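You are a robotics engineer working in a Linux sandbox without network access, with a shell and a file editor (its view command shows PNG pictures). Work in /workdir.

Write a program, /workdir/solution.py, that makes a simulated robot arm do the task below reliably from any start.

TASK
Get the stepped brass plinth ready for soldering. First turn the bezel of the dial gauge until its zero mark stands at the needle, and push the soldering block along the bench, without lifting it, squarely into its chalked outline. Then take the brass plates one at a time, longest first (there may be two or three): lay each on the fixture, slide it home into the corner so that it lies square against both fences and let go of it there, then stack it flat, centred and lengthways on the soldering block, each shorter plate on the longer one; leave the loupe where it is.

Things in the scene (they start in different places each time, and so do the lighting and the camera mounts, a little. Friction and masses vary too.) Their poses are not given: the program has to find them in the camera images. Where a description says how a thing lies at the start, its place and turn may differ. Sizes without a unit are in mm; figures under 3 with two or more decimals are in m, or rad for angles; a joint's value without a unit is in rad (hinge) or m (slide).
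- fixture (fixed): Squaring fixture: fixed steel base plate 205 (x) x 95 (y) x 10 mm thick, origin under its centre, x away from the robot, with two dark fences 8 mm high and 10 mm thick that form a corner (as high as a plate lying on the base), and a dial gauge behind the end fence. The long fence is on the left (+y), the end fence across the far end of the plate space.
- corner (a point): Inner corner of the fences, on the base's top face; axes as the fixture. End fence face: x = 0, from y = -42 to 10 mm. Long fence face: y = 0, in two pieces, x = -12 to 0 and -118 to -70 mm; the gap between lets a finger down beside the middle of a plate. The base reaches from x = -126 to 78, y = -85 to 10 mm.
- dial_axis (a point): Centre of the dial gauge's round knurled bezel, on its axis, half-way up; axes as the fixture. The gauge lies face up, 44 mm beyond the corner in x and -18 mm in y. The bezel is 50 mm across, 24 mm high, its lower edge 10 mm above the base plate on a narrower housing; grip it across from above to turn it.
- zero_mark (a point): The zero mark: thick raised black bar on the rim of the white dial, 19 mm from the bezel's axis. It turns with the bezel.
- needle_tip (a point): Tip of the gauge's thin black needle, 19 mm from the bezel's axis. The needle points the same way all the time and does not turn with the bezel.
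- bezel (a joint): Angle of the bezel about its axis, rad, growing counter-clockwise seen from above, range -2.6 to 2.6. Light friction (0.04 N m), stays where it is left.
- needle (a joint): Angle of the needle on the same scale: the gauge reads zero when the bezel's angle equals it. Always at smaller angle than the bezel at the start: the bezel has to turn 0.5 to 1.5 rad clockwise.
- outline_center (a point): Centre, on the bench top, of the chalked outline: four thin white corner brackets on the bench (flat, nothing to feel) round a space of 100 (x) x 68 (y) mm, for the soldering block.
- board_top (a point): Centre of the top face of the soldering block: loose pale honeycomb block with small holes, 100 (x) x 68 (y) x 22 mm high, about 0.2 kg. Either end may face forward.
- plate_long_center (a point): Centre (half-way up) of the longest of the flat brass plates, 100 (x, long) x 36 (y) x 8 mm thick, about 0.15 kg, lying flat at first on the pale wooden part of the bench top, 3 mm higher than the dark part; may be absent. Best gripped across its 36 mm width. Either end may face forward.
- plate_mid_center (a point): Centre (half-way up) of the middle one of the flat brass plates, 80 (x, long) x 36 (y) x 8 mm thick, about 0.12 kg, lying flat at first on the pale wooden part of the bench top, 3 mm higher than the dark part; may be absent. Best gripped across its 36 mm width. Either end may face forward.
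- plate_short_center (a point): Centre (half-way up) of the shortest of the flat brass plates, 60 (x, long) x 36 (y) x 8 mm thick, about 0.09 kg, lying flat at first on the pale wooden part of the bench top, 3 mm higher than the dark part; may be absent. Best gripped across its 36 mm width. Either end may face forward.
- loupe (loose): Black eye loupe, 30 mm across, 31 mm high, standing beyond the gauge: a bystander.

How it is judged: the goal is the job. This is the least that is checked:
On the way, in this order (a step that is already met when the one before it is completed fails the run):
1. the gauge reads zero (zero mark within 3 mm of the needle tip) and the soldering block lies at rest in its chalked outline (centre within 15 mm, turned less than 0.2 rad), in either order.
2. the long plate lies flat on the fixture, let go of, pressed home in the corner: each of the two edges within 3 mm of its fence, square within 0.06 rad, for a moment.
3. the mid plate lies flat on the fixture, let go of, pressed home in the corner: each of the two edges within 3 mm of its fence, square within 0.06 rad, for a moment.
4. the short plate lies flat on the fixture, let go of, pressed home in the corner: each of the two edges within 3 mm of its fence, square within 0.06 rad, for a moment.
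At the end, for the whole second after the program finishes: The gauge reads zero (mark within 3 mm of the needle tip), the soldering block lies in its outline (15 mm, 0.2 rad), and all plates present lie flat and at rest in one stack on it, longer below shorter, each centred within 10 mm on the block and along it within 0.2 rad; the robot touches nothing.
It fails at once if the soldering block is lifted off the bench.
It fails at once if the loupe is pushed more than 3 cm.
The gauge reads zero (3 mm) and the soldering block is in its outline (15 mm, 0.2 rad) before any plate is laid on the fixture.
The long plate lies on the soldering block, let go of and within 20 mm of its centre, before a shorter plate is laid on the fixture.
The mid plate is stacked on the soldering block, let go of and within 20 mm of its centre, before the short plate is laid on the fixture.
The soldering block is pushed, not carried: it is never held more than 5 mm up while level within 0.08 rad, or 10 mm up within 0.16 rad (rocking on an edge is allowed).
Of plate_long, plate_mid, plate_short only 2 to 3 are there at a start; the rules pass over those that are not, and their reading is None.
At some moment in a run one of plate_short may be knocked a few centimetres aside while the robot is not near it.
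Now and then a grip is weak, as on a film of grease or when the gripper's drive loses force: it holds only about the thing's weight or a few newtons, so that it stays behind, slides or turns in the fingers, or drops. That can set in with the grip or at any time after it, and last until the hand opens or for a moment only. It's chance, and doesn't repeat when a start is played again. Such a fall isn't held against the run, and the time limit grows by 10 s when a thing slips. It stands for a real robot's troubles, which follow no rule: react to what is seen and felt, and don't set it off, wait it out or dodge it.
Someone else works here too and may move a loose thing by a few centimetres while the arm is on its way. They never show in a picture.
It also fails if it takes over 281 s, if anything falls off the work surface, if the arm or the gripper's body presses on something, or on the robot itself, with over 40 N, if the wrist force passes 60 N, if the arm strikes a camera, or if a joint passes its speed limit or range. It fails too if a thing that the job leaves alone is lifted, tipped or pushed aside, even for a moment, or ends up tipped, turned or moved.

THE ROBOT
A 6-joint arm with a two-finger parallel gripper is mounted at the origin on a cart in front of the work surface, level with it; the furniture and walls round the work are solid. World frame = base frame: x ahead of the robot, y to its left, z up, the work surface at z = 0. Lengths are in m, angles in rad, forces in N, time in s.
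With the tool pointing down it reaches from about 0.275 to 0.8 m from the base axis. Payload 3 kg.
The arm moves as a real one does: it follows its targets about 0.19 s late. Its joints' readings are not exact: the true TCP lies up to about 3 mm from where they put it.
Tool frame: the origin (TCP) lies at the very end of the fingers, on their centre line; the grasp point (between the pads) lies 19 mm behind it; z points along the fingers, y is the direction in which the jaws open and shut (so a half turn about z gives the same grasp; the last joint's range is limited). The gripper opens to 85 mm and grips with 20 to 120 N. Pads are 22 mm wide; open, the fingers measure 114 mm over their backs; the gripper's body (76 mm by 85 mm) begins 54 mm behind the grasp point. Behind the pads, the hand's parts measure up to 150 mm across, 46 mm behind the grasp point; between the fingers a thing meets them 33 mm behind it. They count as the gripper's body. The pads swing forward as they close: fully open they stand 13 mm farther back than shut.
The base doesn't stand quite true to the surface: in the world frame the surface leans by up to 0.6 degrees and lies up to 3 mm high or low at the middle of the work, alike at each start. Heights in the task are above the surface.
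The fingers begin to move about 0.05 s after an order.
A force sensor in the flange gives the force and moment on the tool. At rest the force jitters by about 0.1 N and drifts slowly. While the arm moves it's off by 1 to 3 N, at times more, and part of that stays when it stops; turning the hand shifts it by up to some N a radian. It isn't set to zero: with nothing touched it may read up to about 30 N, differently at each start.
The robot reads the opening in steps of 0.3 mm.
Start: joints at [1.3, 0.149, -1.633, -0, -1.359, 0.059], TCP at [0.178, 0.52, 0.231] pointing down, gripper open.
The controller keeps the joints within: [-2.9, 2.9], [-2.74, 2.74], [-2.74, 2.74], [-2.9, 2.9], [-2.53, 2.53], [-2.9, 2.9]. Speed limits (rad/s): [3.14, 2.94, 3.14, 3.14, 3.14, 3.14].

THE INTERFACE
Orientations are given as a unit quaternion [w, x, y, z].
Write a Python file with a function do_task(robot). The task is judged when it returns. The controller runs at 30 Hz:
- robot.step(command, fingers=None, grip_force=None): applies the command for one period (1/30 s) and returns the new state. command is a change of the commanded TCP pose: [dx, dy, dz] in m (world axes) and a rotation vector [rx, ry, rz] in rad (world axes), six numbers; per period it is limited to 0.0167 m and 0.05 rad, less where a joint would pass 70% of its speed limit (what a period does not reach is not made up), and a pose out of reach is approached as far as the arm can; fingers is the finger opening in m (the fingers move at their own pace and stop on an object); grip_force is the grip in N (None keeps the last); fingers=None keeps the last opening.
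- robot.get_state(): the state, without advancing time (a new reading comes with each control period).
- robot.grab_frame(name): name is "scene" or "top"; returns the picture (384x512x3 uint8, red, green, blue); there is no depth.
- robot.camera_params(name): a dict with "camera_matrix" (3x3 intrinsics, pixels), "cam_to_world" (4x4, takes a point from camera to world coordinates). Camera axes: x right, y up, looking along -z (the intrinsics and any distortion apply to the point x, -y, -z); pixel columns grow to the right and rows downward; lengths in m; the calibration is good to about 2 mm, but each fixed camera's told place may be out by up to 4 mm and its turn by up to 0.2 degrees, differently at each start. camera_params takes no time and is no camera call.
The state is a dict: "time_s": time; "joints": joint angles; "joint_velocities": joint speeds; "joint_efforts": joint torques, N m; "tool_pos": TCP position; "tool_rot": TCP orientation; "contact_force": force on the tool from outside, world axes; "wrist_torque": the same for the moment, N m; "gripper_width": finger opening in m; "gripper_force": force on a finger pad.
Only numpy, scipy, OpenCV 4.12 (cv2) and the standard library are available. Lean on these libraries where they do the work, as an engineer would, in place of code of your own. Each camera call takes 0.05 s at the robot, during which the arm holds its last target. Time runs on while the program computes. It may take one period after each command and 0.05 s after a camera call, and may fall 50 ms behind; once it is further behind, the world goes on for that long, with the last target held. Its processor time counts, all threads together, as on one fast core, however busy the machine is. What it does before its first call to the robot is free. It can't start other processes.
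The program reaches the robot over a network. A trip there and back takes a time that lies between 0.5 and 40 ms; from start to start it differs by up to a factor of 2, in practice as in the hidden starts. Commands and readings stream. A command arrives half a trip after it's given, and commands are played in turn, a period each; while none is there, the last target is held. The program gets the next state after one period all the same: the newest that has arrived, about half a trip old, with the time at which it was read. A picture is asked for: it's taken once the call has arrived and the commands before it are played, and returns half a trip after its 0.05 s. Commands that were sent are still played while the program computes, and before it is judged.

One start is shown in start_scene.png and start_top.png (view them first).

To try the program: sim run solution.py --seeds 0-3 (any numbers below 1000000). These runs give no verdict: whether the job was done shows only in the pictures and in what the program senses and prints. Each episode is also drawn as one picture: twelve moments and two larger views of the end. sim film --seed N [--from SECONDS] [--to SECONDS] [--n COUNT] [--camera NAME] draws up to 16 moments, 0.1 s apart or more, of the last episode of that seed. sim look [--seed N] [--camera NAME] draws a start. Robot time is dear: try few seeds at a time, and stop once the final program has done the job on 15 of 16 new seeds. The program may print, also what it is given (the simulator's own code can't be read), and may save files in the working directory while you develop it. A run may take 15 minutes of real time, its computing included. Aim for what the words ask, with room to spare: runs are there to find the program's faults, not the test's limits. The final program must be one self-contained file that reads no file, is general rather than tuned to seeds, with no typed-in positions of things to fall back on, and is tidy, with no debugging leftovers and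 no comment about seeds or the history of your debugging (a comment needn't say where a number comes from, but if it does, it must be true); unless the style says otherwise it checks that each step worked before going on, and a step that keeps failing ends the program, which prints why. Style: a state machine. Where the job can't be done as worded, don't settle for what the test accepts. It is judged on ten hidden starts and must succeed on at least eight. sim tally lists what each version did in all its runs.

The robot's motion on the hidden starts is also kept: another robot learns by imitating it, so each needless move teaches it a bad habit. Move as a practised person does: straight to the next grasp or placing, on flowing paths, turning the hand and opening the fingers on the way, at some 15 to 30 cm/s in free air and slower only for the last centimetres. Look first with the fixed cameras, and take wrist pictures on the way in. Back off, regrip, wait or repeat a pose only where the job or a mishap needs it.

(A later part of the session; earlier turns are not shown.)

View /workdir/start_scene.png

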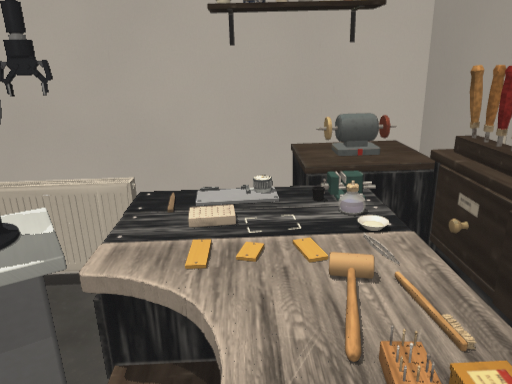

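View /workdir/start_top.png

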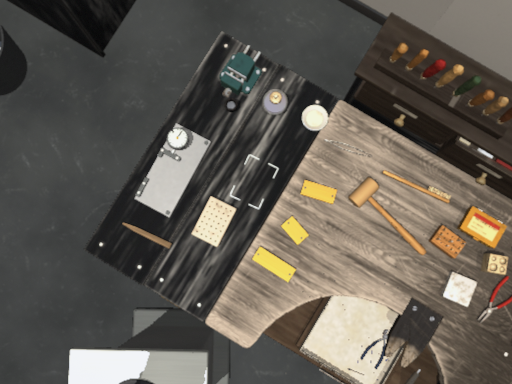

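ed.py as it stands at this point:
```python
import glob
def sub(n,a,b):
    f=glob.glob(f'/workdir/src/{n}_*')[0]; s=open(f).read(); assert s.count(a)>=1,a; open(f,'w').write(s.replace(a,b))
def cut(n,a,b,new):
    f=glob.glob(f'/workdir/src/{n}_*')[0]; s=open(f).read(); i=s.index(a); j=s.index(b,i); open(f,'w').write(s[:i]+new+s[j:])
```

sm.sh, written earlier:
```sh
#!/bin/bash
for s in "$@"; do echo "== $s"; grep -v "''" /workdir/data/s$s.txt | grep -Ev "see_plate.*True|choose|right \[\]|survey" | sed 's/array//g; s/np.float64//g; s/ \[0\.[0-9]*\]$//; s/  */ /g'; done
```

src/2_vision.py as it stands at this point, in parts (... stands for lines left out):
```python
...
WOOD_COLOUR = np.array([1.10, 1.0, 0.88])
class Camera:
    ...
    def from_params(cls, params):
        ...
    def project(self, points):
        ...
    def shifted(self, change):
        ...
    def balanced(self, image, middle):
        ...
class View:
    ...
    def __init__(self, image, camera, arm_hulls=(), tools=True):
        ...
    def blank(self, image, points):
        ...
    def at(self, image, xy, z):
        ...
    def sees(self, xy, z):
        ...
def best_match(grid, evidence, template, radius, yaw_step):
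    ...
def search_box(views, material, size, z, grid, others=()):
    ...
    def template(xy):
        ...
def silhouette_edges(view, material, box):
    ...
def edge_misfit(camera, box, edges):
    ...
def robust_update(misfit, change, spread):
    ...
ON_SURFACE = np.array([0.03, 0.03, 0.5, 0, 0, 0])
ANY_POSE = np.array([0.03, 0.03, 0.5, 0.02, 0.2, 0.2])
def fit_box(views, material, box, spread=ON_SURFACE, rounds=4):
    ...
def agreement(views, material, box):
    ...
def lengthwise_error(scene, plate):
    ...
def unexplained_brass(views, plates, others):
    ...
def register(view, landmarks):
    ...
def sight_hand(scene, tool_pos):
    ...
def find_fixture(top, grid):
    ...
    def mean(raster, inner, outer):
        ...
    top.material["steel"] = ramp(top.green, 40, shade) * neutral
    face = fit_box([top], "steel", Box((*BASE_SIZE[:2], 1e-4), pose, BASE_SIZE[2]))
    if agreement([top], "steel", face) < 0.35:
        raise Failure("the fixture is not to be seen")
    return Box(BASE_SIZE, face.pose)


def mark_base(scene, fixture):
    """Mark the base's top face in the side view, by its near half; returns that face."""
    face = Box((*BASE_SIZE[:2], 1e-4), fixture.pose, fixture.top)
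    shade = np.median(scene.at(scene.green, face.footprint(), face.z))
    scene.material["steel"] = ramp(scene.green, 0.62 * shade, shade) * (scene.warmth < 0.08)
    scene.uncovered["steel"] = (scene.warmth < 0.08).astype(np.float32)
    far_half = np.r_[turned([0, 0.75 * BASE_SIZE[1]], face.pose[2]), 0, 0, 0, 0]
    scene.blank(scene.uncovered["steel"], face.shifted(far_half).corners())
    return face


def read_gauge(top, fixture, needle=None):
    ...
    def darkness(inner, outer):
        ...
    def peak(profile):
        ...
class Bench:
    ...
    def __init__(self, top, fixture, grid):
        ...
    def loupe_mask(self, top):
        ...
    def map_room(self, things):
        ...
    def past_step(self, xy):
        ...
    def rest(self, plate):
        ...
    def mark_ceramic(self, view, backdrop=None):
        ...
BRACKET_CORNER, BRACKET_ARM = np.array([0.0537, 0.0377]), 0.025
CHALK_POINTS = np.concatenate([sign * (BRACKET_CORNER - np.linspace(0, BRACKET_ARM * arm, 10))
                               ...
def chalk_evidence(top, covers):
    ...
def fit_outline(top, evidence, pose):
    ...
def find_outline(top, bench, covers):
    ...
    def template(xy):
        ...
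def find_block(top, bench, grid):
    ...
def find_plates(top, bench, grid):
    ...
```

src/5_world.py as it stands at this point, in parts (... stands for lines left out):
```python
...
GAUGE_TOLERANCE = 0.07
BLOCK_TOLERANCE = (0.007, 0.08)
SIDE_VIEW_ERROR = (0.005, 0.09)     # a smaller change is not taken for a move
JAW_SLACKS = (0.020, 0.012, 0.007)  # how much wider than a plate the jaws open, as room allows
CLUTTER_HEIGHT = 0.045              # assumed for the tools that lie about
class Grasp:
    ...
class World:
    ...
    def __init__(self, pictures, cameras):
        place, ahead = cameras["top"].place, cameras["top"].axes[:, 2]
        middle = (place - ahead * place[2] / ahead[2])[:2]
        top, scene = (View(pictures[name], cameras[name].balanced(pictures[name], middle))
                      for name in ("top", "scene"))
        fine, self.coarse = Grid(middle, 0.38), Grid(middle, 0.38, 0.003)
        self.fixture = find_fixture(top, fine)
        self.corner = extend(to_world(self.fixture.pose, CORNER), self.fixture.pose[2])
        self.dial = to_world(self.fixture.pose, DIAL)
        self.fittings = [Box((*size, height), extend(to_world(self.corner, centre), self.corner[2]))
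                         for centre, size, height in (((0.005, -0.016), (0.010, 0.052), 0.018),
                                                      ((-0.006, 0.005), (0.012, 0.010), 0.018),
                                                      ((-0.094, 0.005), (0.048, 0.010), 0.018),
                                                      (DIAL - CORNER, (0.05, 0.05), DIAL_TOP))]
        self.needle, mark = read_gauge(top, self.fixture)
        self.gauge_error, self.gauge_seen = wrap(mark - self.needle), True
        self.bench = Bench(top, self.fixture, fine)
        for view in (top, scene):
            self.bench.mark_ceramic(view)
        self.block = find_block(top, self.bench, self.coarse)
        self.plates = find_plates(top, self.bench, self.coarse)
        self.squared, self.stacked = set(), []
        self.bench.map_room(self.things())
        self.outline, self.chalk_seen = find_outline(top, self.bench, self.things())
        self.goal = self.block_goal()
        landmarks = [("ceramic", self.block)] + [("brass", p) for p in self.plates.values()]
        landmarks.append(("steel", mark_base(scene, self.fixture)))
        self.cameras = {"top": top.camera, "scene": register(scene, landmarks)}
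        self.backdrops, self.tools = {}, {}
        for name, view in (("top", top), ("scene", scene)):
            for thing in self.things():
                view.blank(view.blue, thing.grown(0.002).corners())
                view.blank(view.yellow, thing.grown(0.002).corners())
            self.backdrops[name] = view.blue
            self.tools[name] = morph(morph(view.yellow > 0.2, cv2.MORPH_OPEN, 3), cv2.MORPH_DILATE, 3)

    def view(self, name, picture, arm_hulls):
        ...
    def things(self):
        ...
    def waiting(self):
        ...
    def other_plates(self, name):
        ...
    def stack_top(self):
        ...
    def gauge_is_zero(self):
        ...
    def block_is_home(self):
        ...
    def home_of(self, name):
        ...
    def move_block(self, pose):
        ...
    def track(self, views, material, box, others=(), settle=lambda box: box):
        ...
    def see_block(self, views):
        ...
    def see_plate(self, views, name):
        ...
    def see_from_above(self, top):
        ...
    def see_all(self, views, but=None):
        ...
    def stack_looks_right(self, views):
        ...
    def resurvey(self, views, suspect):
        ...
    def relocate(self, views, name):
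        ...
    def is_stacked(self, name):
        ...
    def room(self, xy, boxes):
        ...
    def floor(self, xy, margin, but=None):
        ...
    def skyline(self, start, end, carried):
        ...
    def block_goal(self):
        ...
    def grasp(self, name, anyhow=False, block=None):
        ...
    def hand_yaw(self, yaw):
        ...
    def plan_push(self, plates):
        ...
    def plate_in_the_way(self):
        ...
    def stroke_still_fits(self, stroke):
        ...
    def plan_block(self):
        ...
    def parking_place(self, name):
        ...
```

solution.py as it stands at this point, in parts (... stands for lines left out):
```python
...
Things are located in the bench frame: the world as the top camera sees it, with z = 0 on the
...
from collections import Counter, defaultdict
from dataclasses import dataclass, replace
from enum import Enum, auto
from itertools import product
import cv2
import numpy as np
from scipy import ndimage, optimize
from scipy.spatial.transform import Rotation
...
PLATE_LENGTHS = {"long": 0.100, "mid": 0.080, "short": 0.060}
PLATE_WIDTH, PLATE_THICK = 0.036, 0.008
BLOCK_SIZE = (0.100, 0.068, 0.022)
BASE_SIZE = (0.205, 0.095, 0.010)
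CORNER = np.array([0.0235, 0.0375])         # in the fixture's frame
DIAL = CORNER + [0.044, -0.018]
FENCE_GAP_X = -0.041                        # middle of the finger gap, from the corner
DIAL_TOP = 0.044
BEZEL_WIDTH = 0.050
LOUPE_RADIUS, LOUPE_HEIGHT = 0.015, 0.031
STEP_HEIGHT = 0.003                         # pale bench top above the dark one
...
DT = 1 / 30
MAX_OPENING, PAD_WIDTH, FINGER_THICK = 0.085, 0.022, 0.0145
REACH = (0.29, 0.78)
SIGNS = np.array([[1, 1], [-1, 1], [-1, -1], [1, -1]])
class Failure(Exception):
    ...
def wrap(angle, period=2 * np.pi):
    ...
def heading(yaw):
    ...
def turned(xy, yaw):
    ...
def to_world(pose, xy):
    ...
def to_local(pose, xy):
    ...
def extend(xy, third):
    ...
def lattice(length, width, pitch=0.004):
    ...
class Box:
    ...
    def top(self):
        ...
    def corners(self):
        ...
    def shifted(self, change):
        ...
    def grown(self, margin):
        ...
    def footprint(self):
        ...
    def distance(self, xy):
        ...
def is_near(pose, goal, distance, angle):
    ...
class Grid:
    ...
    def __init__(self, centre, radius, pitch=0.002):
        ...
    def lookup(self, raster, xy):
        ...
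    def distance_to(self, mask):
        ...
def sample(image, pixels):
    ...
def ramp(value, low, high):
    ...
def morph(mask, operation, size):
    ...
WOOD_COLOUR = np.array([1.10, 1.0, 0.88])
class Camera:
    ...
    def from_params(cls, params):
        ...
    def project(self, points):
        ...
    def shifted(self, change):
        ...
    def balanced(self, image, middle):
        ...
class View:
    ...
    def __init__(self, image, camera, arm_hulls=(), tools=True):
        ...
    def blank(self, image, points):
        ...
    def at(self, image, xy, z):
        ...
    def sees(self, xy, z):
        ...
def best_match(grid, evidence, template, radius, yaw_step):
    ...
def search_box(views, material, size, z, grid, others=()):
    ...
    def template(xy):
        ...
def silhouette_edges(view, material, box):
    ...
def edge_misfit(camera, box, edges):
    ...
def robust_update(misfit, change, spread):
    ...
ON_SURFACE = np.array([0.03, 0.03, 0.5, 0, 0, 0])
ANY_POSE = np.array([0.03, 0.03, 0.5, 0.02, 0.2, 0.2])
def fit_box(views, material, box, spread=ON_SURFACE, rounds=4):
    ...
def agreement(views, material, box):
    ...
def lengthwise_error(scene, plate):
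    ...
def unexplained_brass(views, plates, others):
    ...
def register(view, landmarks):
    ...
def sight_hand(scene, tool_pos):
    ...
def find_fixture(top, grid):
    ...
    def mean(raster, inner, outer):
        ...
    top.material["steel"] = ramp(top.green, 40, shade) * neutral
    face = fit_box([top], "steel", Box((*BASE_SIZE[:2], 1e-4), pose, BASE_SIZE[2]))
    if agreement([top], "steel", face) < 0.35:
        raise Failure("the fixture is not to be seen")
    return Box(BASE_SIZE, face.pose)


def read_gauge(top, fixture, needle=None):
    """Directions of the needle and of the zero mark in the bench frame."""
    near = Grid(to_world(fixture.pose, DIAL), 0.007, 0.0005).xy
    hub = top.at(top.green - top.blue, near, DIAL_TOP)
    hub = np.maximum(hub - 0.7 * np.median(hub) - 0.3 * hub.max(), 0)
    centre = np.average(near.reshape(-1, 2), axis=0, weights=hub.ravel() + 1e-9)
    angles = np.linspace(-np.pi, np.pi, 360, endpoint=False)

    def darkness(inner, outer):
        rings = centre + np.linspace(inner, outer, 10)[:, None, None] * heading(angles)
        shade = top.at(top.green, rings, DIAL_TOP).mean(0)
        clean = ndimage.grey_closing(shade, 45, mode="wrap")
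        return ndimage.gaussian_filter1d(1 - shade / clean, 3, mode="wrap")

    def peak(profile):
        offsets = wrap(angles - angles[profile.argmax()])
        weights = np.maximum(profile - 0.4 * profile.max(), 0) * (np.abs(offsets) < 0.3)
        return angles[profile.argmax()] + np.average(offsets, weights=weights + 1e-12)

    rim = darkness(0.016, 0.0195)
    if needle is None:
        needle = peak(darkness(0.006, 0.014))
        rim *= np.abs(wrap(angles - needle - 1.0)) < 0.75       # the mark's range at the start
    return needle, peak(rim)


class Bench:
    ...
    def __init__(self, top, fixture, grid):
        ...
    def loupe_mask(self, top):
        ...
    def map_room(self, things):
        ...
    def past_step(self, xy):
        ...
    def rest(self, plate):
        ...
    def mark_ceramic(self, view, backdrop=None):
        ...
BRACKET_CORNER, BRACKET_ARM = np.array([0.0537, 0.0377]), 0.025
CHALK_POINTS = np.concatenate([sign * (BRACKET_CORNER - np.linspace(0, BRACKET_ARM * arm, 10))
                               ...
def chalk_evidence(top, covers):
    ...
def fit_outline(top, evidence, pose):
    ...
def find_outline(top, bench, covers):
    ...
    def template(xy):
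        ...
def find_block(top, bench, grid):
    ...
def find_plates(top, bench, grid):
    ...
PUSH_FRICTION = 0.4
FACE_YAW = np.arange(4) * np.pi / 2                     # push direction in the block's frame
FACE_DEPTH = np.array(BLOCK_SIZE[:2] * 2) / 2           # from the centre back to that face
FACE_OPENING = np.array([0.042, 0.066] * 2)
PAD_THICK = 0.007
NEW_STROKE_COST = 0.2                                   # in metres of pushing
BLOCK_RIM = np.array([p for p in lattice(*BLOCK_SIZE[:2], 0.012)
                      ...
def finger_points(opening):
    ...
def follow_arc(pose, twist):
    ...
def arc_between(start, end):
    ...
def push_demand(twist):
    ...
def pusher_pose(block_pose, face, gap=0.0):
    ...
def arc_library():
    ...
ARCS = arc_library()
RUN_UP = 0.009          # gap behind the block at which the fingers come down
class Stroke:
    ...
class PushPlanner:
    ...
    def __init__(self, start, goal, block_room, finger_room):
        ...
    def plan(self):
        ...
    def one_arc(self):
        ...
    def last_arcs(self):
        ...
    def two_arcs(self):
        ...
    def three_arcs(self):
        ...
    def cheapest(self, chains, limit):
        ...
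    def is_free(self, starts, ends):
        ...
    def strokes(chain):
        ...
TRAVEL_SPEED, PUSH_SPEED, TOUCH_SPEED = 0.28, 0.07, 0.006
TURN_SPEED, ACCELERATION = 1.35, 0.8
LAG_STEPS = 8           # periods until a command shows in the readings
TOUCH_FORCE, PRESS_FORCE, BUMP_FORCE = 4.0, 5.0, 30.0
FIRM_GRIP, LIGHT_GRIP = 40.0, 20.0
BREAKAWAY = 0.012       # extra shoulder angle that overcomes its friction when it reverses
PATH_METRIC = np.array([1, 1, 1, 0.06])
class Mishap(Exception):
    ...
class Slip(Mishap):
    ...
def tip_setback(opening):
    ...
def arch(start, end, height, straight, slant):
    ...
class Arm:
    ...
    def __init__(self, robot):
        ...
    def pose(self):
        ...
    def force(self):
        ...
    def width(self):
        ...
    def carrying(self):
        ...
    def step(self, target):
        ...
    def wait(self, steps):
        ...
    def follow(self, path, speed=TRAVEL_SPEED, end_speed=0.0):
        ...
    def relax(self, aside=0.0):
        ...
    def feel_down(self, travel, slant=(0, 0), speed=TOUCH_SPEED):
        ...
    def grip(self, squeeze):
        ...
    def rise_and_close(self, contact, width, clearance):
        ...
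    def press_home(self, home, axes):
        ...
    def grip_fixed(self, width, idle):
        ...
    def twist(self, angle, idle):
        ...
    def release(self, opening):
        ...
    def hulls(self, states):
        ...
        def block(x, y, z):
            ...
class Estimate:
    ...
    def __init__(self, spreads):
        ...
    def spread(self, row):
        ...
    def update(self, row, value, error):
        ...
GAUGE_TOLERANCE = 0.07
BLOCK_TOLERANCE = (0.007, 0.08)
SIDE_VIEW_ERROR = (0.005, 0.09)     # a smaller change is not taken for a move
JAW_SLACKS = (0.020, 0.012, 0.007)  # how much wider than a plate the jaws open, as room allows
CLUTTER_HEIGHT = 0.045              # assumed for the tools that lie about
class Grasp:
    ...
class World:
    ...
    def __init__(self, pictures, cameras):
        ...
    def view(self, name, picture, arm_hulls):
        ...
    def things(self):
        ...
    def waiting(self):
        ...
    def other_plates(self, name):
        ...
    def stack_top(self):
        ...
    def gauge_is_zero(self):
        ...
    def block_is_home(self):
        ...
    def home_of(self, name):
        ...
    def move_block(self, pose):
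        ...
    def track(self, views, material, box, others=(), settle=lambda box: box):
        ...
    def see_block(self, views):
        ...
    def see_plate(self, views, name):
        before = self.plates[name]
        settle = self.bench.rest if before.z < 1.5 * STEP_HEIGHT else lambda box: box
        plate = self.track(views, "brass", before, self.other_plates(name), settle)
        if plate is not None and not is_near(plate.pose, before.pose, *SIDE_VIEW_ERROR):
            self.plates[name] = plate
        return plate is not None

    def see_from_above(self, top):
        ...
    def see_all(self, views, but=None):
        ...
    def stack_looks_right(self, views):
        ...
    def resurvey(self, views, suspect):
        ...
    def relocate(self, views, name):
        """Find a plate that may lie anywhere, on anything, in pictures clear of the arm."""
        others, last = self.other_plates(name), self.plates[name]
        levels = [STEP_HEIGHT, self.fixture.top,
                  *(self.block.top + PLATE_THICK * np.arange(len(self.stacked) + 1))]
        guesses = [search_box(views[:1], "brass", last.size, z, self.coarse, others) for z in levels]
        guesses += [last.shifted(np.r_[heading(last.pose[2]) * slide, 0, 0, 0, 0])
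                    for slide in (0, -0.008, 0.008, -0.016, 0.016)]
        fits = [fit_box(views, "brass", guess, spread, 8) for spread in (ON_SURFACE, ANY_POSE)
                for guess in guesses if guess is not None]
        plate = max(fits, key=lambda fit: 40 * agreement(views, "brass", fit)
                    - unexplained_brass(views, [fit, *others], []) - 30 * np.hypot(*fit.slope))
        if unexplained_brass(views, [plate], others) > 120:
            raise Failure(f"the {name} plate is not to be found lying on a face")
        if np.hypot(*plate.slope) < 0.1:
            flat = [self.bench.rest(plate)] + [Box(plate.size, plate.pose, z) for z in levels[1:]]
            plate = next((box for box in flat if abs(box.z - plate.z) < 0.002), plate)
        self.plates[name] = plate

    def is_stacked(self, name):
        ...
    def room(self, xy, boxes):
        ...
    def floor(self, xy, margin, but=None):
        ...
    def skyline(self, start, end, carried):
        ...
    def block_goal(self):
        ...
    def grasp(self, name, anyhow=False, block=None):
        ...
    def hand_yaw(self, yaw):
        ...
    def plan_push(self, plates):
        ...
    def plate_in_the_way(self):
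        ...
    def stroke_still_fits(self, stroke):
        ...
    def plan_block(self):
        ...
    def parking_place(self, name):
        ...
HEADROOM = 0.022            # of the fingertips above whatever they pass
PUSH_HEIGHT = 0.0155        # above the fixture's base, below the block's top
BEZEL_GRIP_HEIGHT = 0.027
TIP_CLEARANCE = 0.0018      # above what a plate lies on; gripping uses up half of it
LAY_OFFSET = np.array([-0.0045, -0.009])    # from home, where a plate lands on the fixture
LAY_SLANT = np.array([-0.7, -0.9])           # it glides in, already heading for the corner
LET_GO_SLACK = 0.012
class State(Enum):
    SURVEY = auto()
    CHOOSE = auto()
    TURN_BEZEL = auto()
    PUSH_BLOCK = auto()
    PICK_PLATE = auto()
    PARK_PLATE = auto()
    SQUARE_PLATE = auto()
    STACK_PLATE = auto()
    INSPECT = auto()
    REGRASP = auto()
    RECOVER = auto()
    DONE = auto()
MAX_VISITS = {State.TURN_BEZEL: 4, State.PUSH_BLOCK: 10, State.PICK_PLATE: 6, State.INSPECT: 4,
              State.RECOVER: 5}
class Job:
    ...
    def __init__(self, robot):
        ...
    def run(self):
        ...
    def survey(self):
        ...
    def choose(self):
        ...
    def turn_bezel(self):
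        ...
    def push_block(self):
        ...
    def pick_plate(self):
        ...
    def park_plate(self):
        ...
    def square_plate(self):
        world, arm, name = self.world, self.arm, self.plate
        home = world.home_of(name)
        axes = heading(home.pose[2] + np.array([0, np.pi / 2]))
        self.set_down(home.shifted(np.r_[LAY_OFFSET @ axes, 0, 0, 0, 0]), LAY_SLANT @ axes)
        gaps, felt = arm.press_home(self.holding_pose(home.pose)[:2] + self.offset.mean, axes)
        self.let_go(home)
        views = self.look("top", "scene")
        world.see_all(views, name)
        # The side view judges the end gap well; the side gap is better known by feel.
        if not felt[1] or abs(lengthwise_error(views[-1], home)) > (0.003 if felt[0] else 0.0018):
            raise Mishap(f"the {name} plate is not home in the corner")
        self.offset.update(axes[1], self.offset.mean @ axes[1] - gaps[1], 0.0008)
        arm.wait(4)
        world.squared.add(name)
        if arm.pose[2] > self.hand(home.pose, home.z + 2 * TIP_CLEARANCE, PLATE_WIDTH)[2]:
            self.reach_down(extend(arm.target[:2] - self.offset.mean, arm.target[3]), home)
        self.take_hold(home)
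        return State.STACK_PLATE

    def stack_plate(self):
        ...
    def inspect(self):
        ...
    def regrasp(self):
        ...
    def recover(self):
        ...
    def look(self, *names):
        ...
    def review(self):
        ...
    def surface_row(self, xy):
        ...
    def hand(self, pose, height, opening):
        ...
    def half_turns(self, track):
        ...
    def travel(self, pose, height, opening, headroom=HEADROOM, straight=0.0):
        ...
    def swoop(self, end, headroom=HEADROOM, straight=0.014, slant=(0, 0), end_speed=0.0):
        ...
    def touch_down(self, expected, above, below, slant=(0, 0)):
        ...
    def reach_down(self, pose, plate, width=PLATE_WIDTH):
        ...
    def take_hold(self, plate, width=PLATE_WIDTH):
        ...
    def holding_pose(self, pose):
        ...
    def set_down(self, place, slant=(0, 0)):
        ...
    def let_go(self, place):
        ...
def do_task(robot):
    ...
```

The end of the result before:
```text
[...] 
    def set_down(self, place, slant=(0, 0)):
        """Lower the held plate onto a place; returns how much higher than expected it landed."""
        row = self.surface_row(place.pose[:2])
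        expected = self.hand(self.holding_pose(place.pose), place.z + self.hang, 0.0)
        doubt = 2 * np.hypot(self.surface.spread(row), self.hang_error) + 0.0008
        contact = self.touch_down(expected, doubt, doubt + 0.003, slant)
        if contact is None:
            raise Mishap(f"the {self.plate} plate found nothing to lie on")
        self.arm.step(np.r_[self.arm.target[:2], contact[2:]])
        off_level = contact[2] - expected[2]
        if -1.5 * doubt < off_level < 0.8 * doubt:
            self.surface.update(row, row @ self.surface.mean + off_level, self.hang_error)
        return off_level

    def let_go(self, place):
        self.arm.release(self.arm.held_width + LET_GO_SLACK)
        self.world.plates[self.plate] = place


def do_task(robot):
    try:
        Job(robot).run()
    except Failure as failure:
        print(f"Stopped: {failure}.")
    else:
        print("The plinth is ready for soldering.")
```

```bash
cd /workdir && python3 - <<'E'
from ed import *
cut(2,'def mark_base','def read_gauge','')
sub(5,'        landmarks.append(("steel", mark_base(scene, self.fixture)))\n','')
E
cat src/*.py | diff - solution.py && echo same; cat data/s12.txt | sed 's/array//g; s/np.float64//g' | grep -v "''" | head -120; sed -n 200,222p src/2_vision.py
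```

```bash
cd /workdir && ./sm.sh 11 | grep -Ev "looks_right 0|see_block"; cat pc.py; cat tp.py; sim tally | tail -30
```

```text
same
0.00   read_gauge 0.94 [0.000]
0.00   survey => CHOOSE None off [0. 0.] surf [0. 0. 0.] [0.632]
0.00   choose => TURN_BEZEL None off [0. 0.] surf [0. 0. 0.] [0.000]
4.24   sight_hand 1.0 [0.004]
7.28   turn_bezel => CHOOSE None off [ 0.8 -0.4] surf [0. 0. 0.] [0.139]
7.28   plan_block ('long', None) [0.000]
7.28   choose => PICK_PLATE long off [ 0.8 -0.4] surf [0. 0. 0.] [0.000]
8.85   see_block (True, ([-66.7,  66.6]), 1508.1) [0.004]
8.85   see_plate ('long', True, ([ 608.9, -322.5, -928.9])) [0.004]
8.85   see_plate ('mid', True, ([  367.9,  -243.5, -1402.3])) [0.004]
8.85   see_plate ('short', True, ([ 328.4, -338.5, -354.7])) [0.004]
8.85   stack_looks_right [] [0.000]
11.35   take_hold (([34.7, -0.8,  2.5]), 39.9) [0.004]
11.35   pick_plate => PARK_PLATE long off [ 0.8 -0.4] surf [ 0.5  0.2 -0.3] [0.159]
13.52   set_down 0.5 [0.053]
13.75   see_plate ('long', True, ([ 559.7, -402.7, -928.9])) [0.004]
13.75   park_plate => CHOOSE long off [ 0.8 -0.4] surf [ 0.9  0.  -1.1] [0.073]
13.75   plan_block (None, [(3, 126)]) [0.028]
13.75   choose => PUSH_BLOCK None off [ 0.8 -0.4] surf [ 0.9  0.  -1.1] [0.028]
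15.32   see_block (True, ([-66.7,  66.6]), 1507.6) [0.008]
15.32   read_gauge 0.009 [0.000]
15.32   see_plate ('long', True, ([ 559.7, -402.7, -928.9])) [0.004]
15.32   see_plate ('mid', True, ([  367.9,  -243.5, -1402.3])) [0.000]
15.32   see_plate ('short', True, ([ 343. , -316.8, -352.9])) [0.024]
15.32   stack_looks_right [] [0.000]
18.88   see_block (True, ([-4.3,  6.7]), 14.5) [0.008]
18.88   push_block => CHOOSE None off [ 0.8 -0.4] surf [ 0.9  0.  -1.1] [0.202]
18.88   plan_block (None, [(3, 9)]) [0.016]
18.88   choose => PUSH_BLOCK None off [ 0.8 -0.4] surf [ 0.9  0.  -1.1] [0.016]
19.38   see_block (True, ([-4.3,  6.7]), 14.5) [0.004]
19.38   see_plate ('long', True, ([ 559.7, -402.7, -928.9])) [0.004]
19.38   see_plate ('mid', True, ([  367.9,  -243.5, -1402.3])) [0.000]
19.38   see_plate ('short', True, ([ 343. , -316.8, -352.9])) [0.004]
19.38   stack_looks_right [] [0.000]
20.48   see_block (True, ([-4.4,  3.9]), 1.2) [0.004]
20.48   push_block => CHOOSE None off [ 0.8 -0.4] surf [ 0.9  0.  -1.1] [0.070]
20.48   choose => PICK_PLATE long off [ 0.8 -0.4] surf [ 0.9  0.  -1.1] [0.008]
21.82   see_block (True, ([-4.4,  3.9]), 1.2) [0.004]
21.82   see_plate ('long', True, ([ 559.7, -402.7, -928.9])) [0.000]
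21.82   see_plate ('mid', True, ([  367.9,  -243.5, -1402.3])) [0.004]
21.82   see_plate ('short', True, ([ 343. , -316.8, -352.9])) [0.000]
21.82   stack_looks_right [] [0.000]
23.49   take_hold (([34.7,  5.4,  1.8]), 39.9) [0.004]
23.49   pick_plate => SQUARE_PLATE long off [ 0.8 -0.4] surf [ 1.5  0.5 -3.7] [0.115]
27.32   set_down -0.6 [0.092]
28.89   press_home (([0.8, 0.5]), [np.True_, np.True_]) [0.038]
29.19   see_block (True, ([-4.4,  4.7]), 0.7) [0.004]
29.19   see_plate ('mid', True, ([  367.9,  -243.5, -1402.3])) [0.002]
29.19   see_plate ('short', True, ([ 343. , -316.8, -352.9])) [0.002]
29.19   lengthwise_error -1.3 [0.000]
29.66   take_hold (([34.7,  3.7,  1.6]), 40.0) [0.007]
29.66   square_plate => STACK_PLATE long off [ 0.6 -0.6] surf [ 1.3  0.4 -5.3] [0.178]
31.07   see_block (True, ([-4.4,  4.7]), 0.7) [0.004]
32.20   set_down -0.1 [0.027]
32.43   lengthwise_error 0.2 [0.000]
32.43   stack_plate => CHOOSE long off [ 0.6 -0.6] surf [ 1.3  0.7 -5.3] [0.097]
32.43   choose => PICK_PLATE mid off [ 0.6 -0.6] surf [ 1.3  0.7 -5.3] [0.008]
33.73   see_block (True, ([-4.4,  4.7]), 0.7) [0.004]
33.73   see_plate ('mid', True, ([  367.9,  -243.5, -1402.3])) [0.004]
33.73   see_plate ('short', True, ([ 343. , -316.8, -352.9])) [0.000]
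33.73   stack_looks_right 1 [0.004]
35.50   take_hold (([34.7, -1. ,  0.7]), 39.6) [0.004]
35.50   pick_plate => SQUARE_PLATE mid off [ 0.6 -0.6] surf [ 1.4 -7.9 -4.7] [0.120]
38.07   set_down 1.0 [0.061]
39.77   press_home (([1.8, 0.2]), [np.True_, np.True_]) [0.047]
40.08   see_block (True, ([-4.3,  4.6]), -2.9) [0.008]
40.08   see_plate ('short', True, ([ 343. , -316.8, -352.9])) [0.004]
40.08   lengthwise_error -0.2 [0.000]
40.54   take_hold (([34.7, -3.9,  1.1]), 40.2) [0.008]
40.54   square_plate => STACK_PLATE mid off [ 0.5 -0.6] surf [ 1.5 -6.9 -3.4] [0.163]
41.94   see_block (True, ([-4.3,  4.6]), -2.9) [0.004]
43.08   set_down -0.1 [0.026]
43.32   lengthwise_error 1.0 [0.004]
43.32   stack_plate => CHOOSE mid off [ 0.5 -0.6] surf [ 1.5 -7.  -3.4] [0.093]
43.32   choose => PICK_PLATE short off [ 0.5 -0.6] surf [ 1.5 -7.  -3.4] [0.004]
44.68   see_block (True, ([-4.3,  4.6]), -2.9) [0.004]
44.68   see_plate ('short', True, ([ 343. , -316.8, -352.9])) [0.000]
44.68   stack_looks_right 1 [0.004]
46.52   take_hold (([34.7, -3. ,  0.6]), 39.7) [0.005]
46.52   pick_plate => SQUARE_PLATE short off [ 0.5 -0.6] surf [ 1.5 -7.6 -3.4] [0.118]
49.45   set_down 0.6 [0.067]
51.18   press_home (([ 1.3, -0. ]), [np.True_, np.True_]) [0.042]
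51.49   see_block (True, ([-4.3,  4.6]), -3.2) [0.008]
51.49   lengthwise_error -0.3 [0.000]
51.96   take_hold (([34.7, -5.4,  1. ]), 40.0) [0.008]
51.96   square_plate => STACK_PLATE short off [ 0.5 -0.6] surf [ 1.6 -7.3 -2.9] [0.163]
52.33   regrasp => CHOOSE short off [ 0.5 -0.6] surf [ 1.6 -7.3 -2.9] [0.000]
52.33   choose => PICK_PLATE short off [ 0.5 -0.6] surf [ 1.6 -7.3 -2.9] [0.004]
53.02   see_block (True, ([-4.3,  4.6]), -3.2) [0.004]
53.02   agreement ('brass', 0.31, ([-0.6,  5.5])) [0.000]
53.02   agreement ('brass', 0.32, ([-0.6,  7.2])) [0.000]
53.02   see_plate ('short', False, ([ 612.9,  -47.4, -623.9])) [0.020]
53.02   stack_looks_right 1 [0.000]
54.57   see_block (True, ([-4.3,  4.6]), -4.1) [0.004]
54.57   read_gauge 0.009 [0.000]
54.57   agreement ('brass', 0.91, ([0.6, 0.5])) [0.004]
54.57   agreement ('brass', 0.91, ([0.6, 0.6])) [0.000]
54.57   agreement ('brass', 0.91, ([0.6, 0.6])) [0.000]
54.57   agreement ('brass', 0.91, ([0.6, 0.6])) [0.000]
54.57   agreement ('brass', 0.53, ([-9.3,  0.3])) [0.000]
54.57   agreement ('brass', 0.91, ([0.6, 0.6])) [0.000]
54.57   relocate ('short', Box(size=(0.06, 0.036, 0.008), pose=([ 0.6136, -0.0475, -0.619 ]), z=(0.011064465409072572), slope=((-0.0041032230007018635), (-0.14779756576949352)))) [0.383]
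54.57   stack_looks_right 1 [0.000]
54.57   stack_looks_right 1 [0.004]
54.57   recover => CHOOSE short off [ 0.5 -0.6] surf [ 1.6 -7.3 -2.9] [0.443]
54.57   choose => PICK_PLATE short off [ 0.5 -0.6] surf [ 1.6 -7.3 -2.9] [0.008]
55.92   see_block (True, ([-4.3,  4.6]), -4.1) [0.004]
55.92   see_plate ('short', True, ([ 613.6,  -47.5, -619. ])) [0.004]
55.92   stack_looks_right 1 [0.004]
57.69   take_hold (([34.7, -0.9,  2.8]), 39.9) [0.006]
57.69   pick_plate => STACK_PLATE short off [ 0.5 -0.6] surf [ 1.6 -7.  -2.4] [0.122]
59.06   see_block (True, ([-4.3,  4.6]), -4.1) [0.004]
60.73   set_down -1.6 [0.050]
60.97   lengthwise_error -0.3 [0.000]
60.97   stack_plate => CHOOSE short off [ 0.5 -0.6] surf [ 1.6 -7.  -2.4] [0.110]
60.97   choose => INSPECT None off [ 0.5 -0.6] surf [ 1.6 -7.  -2.4] [0.000]
61.67   see_block (True, ([-4.3,  4.6]), -4.1) [0.004]
61.67   stack_looks_right 1 [0.000]
61.67   inspect => DONE None off [ 0.5 -0.6] surf [ 1.6 -7.  -2.4] [0.031]
        missing = (outside == 0) & ~morph(brass, cv2.MORPH_DILATE, 5)
        count += np.sum((extra | missing) & (view.visible > 0))
    return count


def register(view, landmarks):
    """Correct a view's camera so that it agrees with (material, box) pairs located from above."""
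    told, change = view.camera, np.zeros(6)
    for _ in range(5):
        edges = [silhouette_edges(view, material, box) for material, box in landmarks]
        change = robust_update(
            lambda c: np.concatenate([edge_misfit(told.shifted(c), box, found)
                                      for (_, box), found in zip(landmarks, edges)]),
            change, np.full(6, 0.005))
        view.camera = told.shifted(change)
    return view.camera


def sight_hand(scene, tool_pos):
    """The direction across the scene camera's view, and how far along it the hand is seen from
    where the arm reports it (None unless its dark body stands out against a plain background)."""
    across = turned(tool_pos[:2] - scene.camera.place[:2], np.pi / 2)
    across /= np.linalg.norm(across)
```

```text
== 11
0.00 read_gauge 1.352
4.15 sight_hand 5.0
8.12 plan_block (None, [(0, 145)])
9.63 read_gauge -0.048
16.23 take_hold (([34.7, 5.5, 0.8]), 39.9)
19.90 set_down -0.8
21.50 press_home (([0.4, 0.2]), [np.True_, np.True_])
21.82 lengthwise_error -1.4
22.28 take_hold (([34.7, 4.3, 0.6]), 40.0)
24.87 set_down -0.1
25.12 lengthwise_error 0.6
28.59 take_hold (([34.7, 0.3, 0.5]), 39.6)
31.59 set_down -0.0
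33.46 press_home (([ 0., -0.]), [np.True_, np.True_])
33.77 lengthwise_error -1.2
34.24 take_hold (([34.7, -0.5, 0.7]), 40.2)
37.12 take_hold (([34.7, -1. , 0.6]), 39.9)
39.61 set_down -0.0
39.85 lengthwise_error 0.7
43.36 take_hold (([34.7, -1.6, 0.8]), 40.0)
46.69 set_down -1.6
48.86 press_home (([-5.7, 0. ]), [np.False_, np.True_])
49.17 lengthwise_error -1.8
50.83 read_gauge -0.045
50.83 relocate ('short', Box(size=(0.06, 0.036, 0.008), pose=([ 0.5438, -0.0631, -0.6684]), z=0.01, slope=(0.0, 0.0)))
54.01 take_hold (([34.7, -2.7, 0.9]), 39.9)
56.14 set_down -0.1
58.21 press_home (([-0.5, -0.2]), [np.True_, np.True_])
58.52 lengthwise_error -1.8
58.99 take_hold (([34.7, -3.3, 1.1]), 39.9)
61.44 set_down -0.3
61.68 lengthwise_error 1.0
import pickle,sys,glob,numpy as np,cv2
exec(''.join(open(f).read() for f in sorted(glob.glob('src/*.py'))))
T=[]
for arg in sys.argv[1:]:
    s,t,nm=arg.split(','); d=pickle.load(open(f'data/s{s}.pkl','rb'))
    w=World({p[0]:p[1] for p in d['P'][:2]},{n:Camera.from_params(c) for n,c in d['cams'].items()}); B=w.home_of(nm)
    n,im,s0,s1=min([p for p in d['P'] if p[0]=='scene'],key=lambda p:abs(p[3]['time_s']-float(t)))
    v=w.view(n,im,Arm.hulls(None,[s0,s1])); x0,y0=(v.camera.project(B.corners()).mean(0)-(40,15)).astype(int); S=10
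    R=lambda a:cv2.resize(np.ascontiguousarray(a[y0:y0+30,x0:x0+80]),None,fx=S,fy=S,interpolation=0)
    o=R(im[...,::-1]); m=R(np.stack([v.material['brass']]*3,-1)*255).astype(np.uint8)
    for q in (o,m):
        for b in (B,w.fixture): cv2.polylines(q,[cv2.convexHull(((v.camera.project(b.corners())-(x0,y0)+.5)*S).astype(np.int32))],True,(255,0,255),1)
    print(arg,lengthwise_error(v,B)); T.append(np.hstack([o,m]))
cv2.imwrite('v1.png',np.vstack(T))
import pickle,sys,numpy as np
L=pickle.load(open(f'/workdir/data/s{sys.argv[1]}.pkl','rb'))['L']; a,b=map(float,sys.argv[2:4]); k=int(sys.argv[4]) if len(sys.argv)>4 else 1
M=L[(L[:,0]>=a)&(L[:,0]<=b)]; y=M[0,4]; A=np.array([[np.cos(y),np.sin(y),0],[-np.sin(y),np.cos(y),0],[0,0,1]]); o=M[0,5:8]*[1,1,0]; f=np.median(L[(L[:,0]<a)&(L[:,0]>a-.3),9:12],0)
for r in M[::k]: print(f"{r[0]:6.2f} cmd %5.1f %5.1f %5.1f | %5.1f %5.1f %5.1f F %5.1f %5.1f %5.1f w {r[13]*1e3:4.1f} g {r[14]:4.1f}"%(*A@(r[1:4]-o)*1e3,*A@(r[5:8]-o)*1e3,*A@(r[9:12]-f)))
versions 1-2: 18 runs
version 3, exp1.py: 1 runs, on seeds 7; peak wrist force 26 N, highest fall 0 mm, largest shift of a thing to be left alone 0 mm
version 4, dev.py: 1 runs, on seeds 7; peak wrist force 62 N, highest fall 0 mm, largest shift of a thing to be left alone 0 mm
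version 5, dev.py: 1 runs, on seeds 7; peak wrist force 63 N, highest fall 0 mm, largest shift of a thing to be left alone 0 mm
version 6, dev.py: 1 runs, on seeds 7; peak wrist force 47 N, highest fall 1 mm, largest shift of a thing to be left alone 0 mm
version 7, exp2.py: 1 runs, on seeds 7; peak wrist force 1 N, highest fall 0 mm, largest shift of a thing to be left alone 0 mm
version 8, dev.py: 1 runs, on seeds 7; peak wrist force 43 N, highest fall 0 mm, largest shift of a thing to be left alone 0 mm
version 9, dev.py: 1 runs, on seeds 7; peak wrist force 40 N, highest fall 0 mm, largest shift of a thing to be left alone 0 mm
version 10, dev.py: 4 runs, on seeds 7-10; peak wrist force 43 N, highest fall 0 mm, largest shift of a thing to be left alone 0 mm
version 11, dev.py: 3 runs, on seeds 0-2; peak wrist force 24 N, highest fall 0 mm, largest shift of a thing to be left alone 0 mm
version 12, dev.py: 3 runs, on seeds 0-2; peak wrist force 39 N, highest fall 0 mm, largest shift of a thing to be left alone 0 mm
version 13, dev.py: 4 runs, on seeds 0-1,4-5; peak wrist force 28 N, highest fall 0 mm, largest shift of a thing to be left alone 0 mm
version 14, dev.py: 4 runs, on seeds 4,6,11-12; peak wrist force 27 N, highest fall 0 mm, largest shift of a thing to be left alone 0 mm
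The program as it stands hasn't run.
```

```bash
cd /workdir && python3 pc.py 12,53.0,short 12,54.5,short 11,49.1,short 11,35.5,mid
```

View /workdir/v1.png

```text
12,53.0,short -0.0003000000000003
12,54.5,short -0.0007000000000002976
11,49.1,short -0.0018000000000002944
11,35.5,mid -0.0012000000000003536
```

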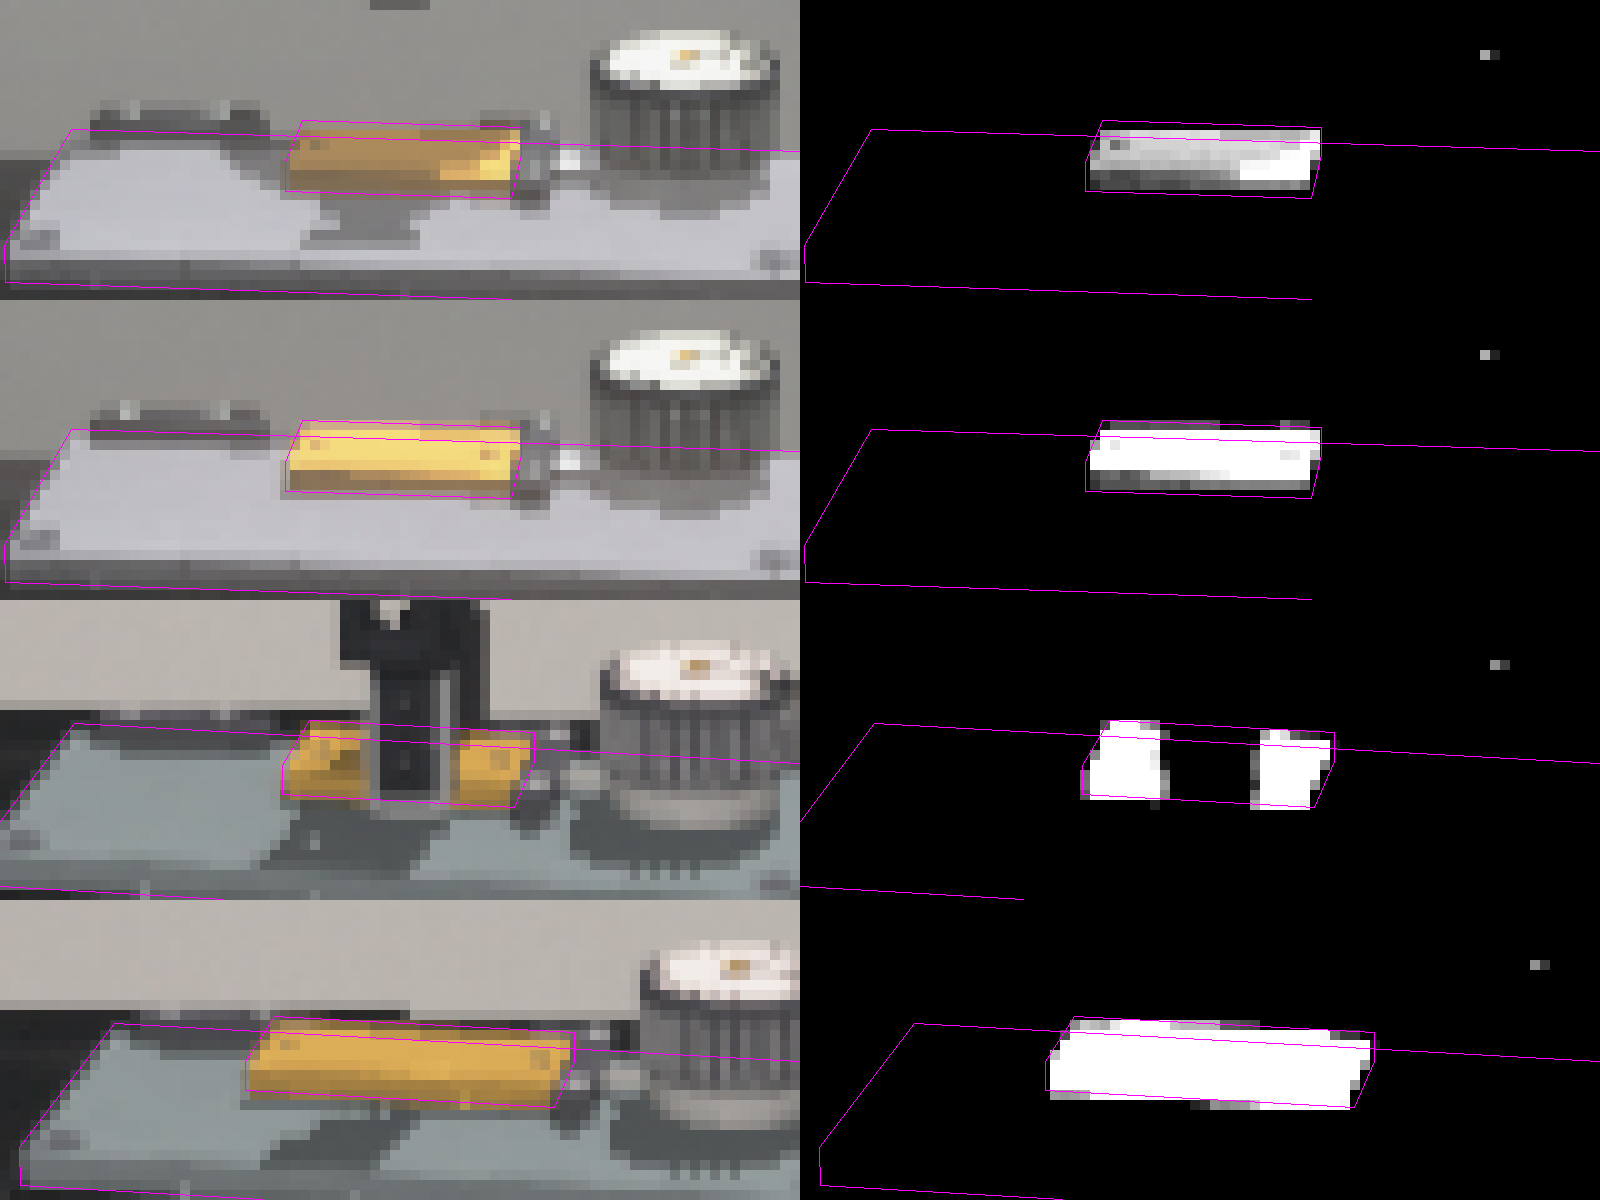

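```bash
cd /workdir && python3 - <<'E'
from ed import *
sub(5,'''        if plate is not None and not is_near(plate.pose, before.pose, *SIDE_VIEW_ERROR):
            self.plates[name] = plate
        return plate is not None
''','''        if plate is None:   # in the hand's shade on the fixture only its ends may show clearly
            return before.z == self.fixture.top and abs(lengthwise_error(views[-1], before)) < 0.004
        if not is_near(plate.pose, before.pose, *SIDE_VIEW_ERROR):
            self.plates[name] = plate
        return True
''')
cut(5,'''        if np.hypot(*plate.slope) < 0.1:''','''        self.plates[name] = plate

    def is_stacked''','''        support = self.floor(plate.footprint(), -0.003, name)
        if abs(plate.z - support) < 0.0025:
            plate = Box(plate.size, plate.pose, support)
            if support <= STEP_HEIGHT:
                plate = self.bench.rest(plate)
''')
sub(6,"0.003 if felt[0] else 0.0018","0.003 if felt[0] else 0.0024")
E
for s in 0 1 2 4 5 6 7 8 9 10 11 12; do echo == $s; grep -B1 -E "push_block =>|choose => PUSH" data/s$s.txt | grep -E "see_block|plan_block" | sed 's/array//g'; grep read_gauge data/s$s.txt | head -2 | tr '\n' ' '; echo; grep "inspect =>" data/s$s.txt; done
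```

```text
== 0
19.10   plan_block (None, [(0, 151)]) [0.012]
24.20   see_block (True, ([-2.9, -3.2]), 40.4) [0.036]
0.00   read_gauge 0.988 [0.000] 21.00   read_gauge -0.01 [0.000] 
60.33   inspect => DONE None off [-3.2  1.4] surf [ 2.  -5.2 -4.6] [0.031]
== 1
7.29   plan_block (None, [(0, 145)]) [0.015]
11.99   see_block (True, ([-1.2,  0.9]), 2.2) [0.004]
0.00   read_gauge 1.066 [0.000] 8.91   read_gauge -0.029 [0.000] 
47.83   inspect => DONE None off [ 4.1 -2.9] surf [ 2.2 -4.4 -4.6] [0.027]
== 2
7.83   plan_block (None, [(3, 31)]) [0.016]
9.08   plan_block (None, [(3, 26)]) [0.020]
11.40   see_block (True, ([1.4, 1.5]), 2.7) [0.008]
0.00   read_gauge 1.042 [0.004] 12.72   read_gauge -0.005 [0.000] 
34.27   inspect => DONE None off [-2.5 -0.4] surf [ 3.1  2.  -7.7] [0.034]
== 4
7.62   plan_block (None, [(0, 35)]) [0.018]
10.50   see_block (True, ([-3.6, -0.2]), -4.1) [0.009]
0.00   read_gauge 0.854 [0.000] 12.08   read_gauge -0.014 [0.000] 
50.61   inspect => DONE None off [5.  1.5] surf [ 2.2 -4.4 -4.4] [0.029]
== 5
7.85   plan_block (None, [(0, 137)]) [0.015]
12.45   see_block (True, ([-2.3,  3.2]), -13.4) [0.004]
0.00   read_gauge 1.194 [0.000] 9.53   read_gauge -0.03 [0.000] 
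51.16   inspect => DONE None off [1.2 1.4] surf [ 2.3 -3.8 -4.8] [0.032]
== 6
14.63   plan_block (None, [(3, 38), (0, 112)]) [0.020]
17.86   see_block (True, ([-108.3,  -11.4]), 263.2) [0.008]
17.86   plan_block (None, [(0, 111)]) [0.016]
22.02   see_block (True, ([-0.2,  3.4]), 9.2) [0.004]
0.00   read_gauge 0.805 [0.000] 16.26   read_gauge 0.004 [0.000] 
45.07   inspect => DONE None off [1.6 2.3] surf [ 2.1 -4.3 -4.4] [0.036]
== 7
7.45   plan_block (None, [(0, 130)]) [0.019]
12.00   see_block (True, ([-1. , -0.7]), 28.4) [0.004]
0.00   read_gauge 1.2 [0.004] 9.14   read_gauge -0.009 [0.004] 
53.85   inspect => DONE None off [-0.2  0.5] surf [ 2.2 -4.3 -4.7] [0.028]
== 8
7.42   plan_block (None, [(3, 45), (0, 52)]) [0.023]
8.93   plan_block (None, [(3, 65), (0, 32)]) [0.020]
11.73   see_block (True, ([-31. ,   0.3]), 99.6) [0.004]
11.73   plan_block (None, [(0, 33)]) [0.020]
14.93   see_block (True, ([-1.2,  0.3]), 34.0) [0.004]
0.00   read_gauge 0.675 [0.002] 16.12   read_gauge 0.004 [0.000] 
54.48   inspect => DONE None off [1.7 2.4] surf [ 2.2 -4.9 -4.9] [0.027]
== 9
7.20   plan_block (None, [(0, 181)]) [0.019]
8.63   plan_block (None, [(0, 163), (1, 53)]) [0.052]
12.98   see_block (True, ([-15.6, -44.4]), -87.2) [0.004]
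12.98   plan_block (None, [(1, 49)]) [0.016]
16.35   see_block (True, ([-0. , -1.5]), -21.4) [0.004]
0.00   read_gauge 1.046 [0.004] 8.63   read_gauge -0.023 [0.000] 
39.07   inspect => DONE None off [-5.   0.3] surf [ 2.1 -4.1 -4.4] [0.024]
== 10
7.20   plan_block (None, [(0, 128)]) [0.020]
11.70   see_block (True, ([-1.8, -0.8]), 28.3) [0.000]
0.00   read_gauge 0.813 [0.004] 8.87   read_gauge -0.015 [0.000] 
== 11
8.12   plan_block (None, [(0, 145)]) [0.020]
12.72   see_block (True, ([-2.4,  1.9]), -5.9) [0.004]
0.00   read_gauge 1.352 [0.000] 9.63   read_gauge -0.048 [0.000] 
62.39   inspect => DONE None off [6.8 2.1] surf [ 2.3 -4.1 -5.5] [0.029]
== 12
13.75   plan_block (None, [(3, 126)]) [0.028]
18.88   see_block (True, ([-4.3,  6.7]), 14.5) [0.008]
18.88   plan_block (None, [(3, 9)]) [0.016]
20.48   see_block (True, ([-4.4,  3.9]), 1.2) [0.004]
0.00   read_gauge 0.94 [0.000] 15.32   read_gauge 0.009 [0.000] 
61.67   inspect => DONE None off [ 0.5 -0.6] surf [ 1.6 -7.  -2.4] [0.031]
```

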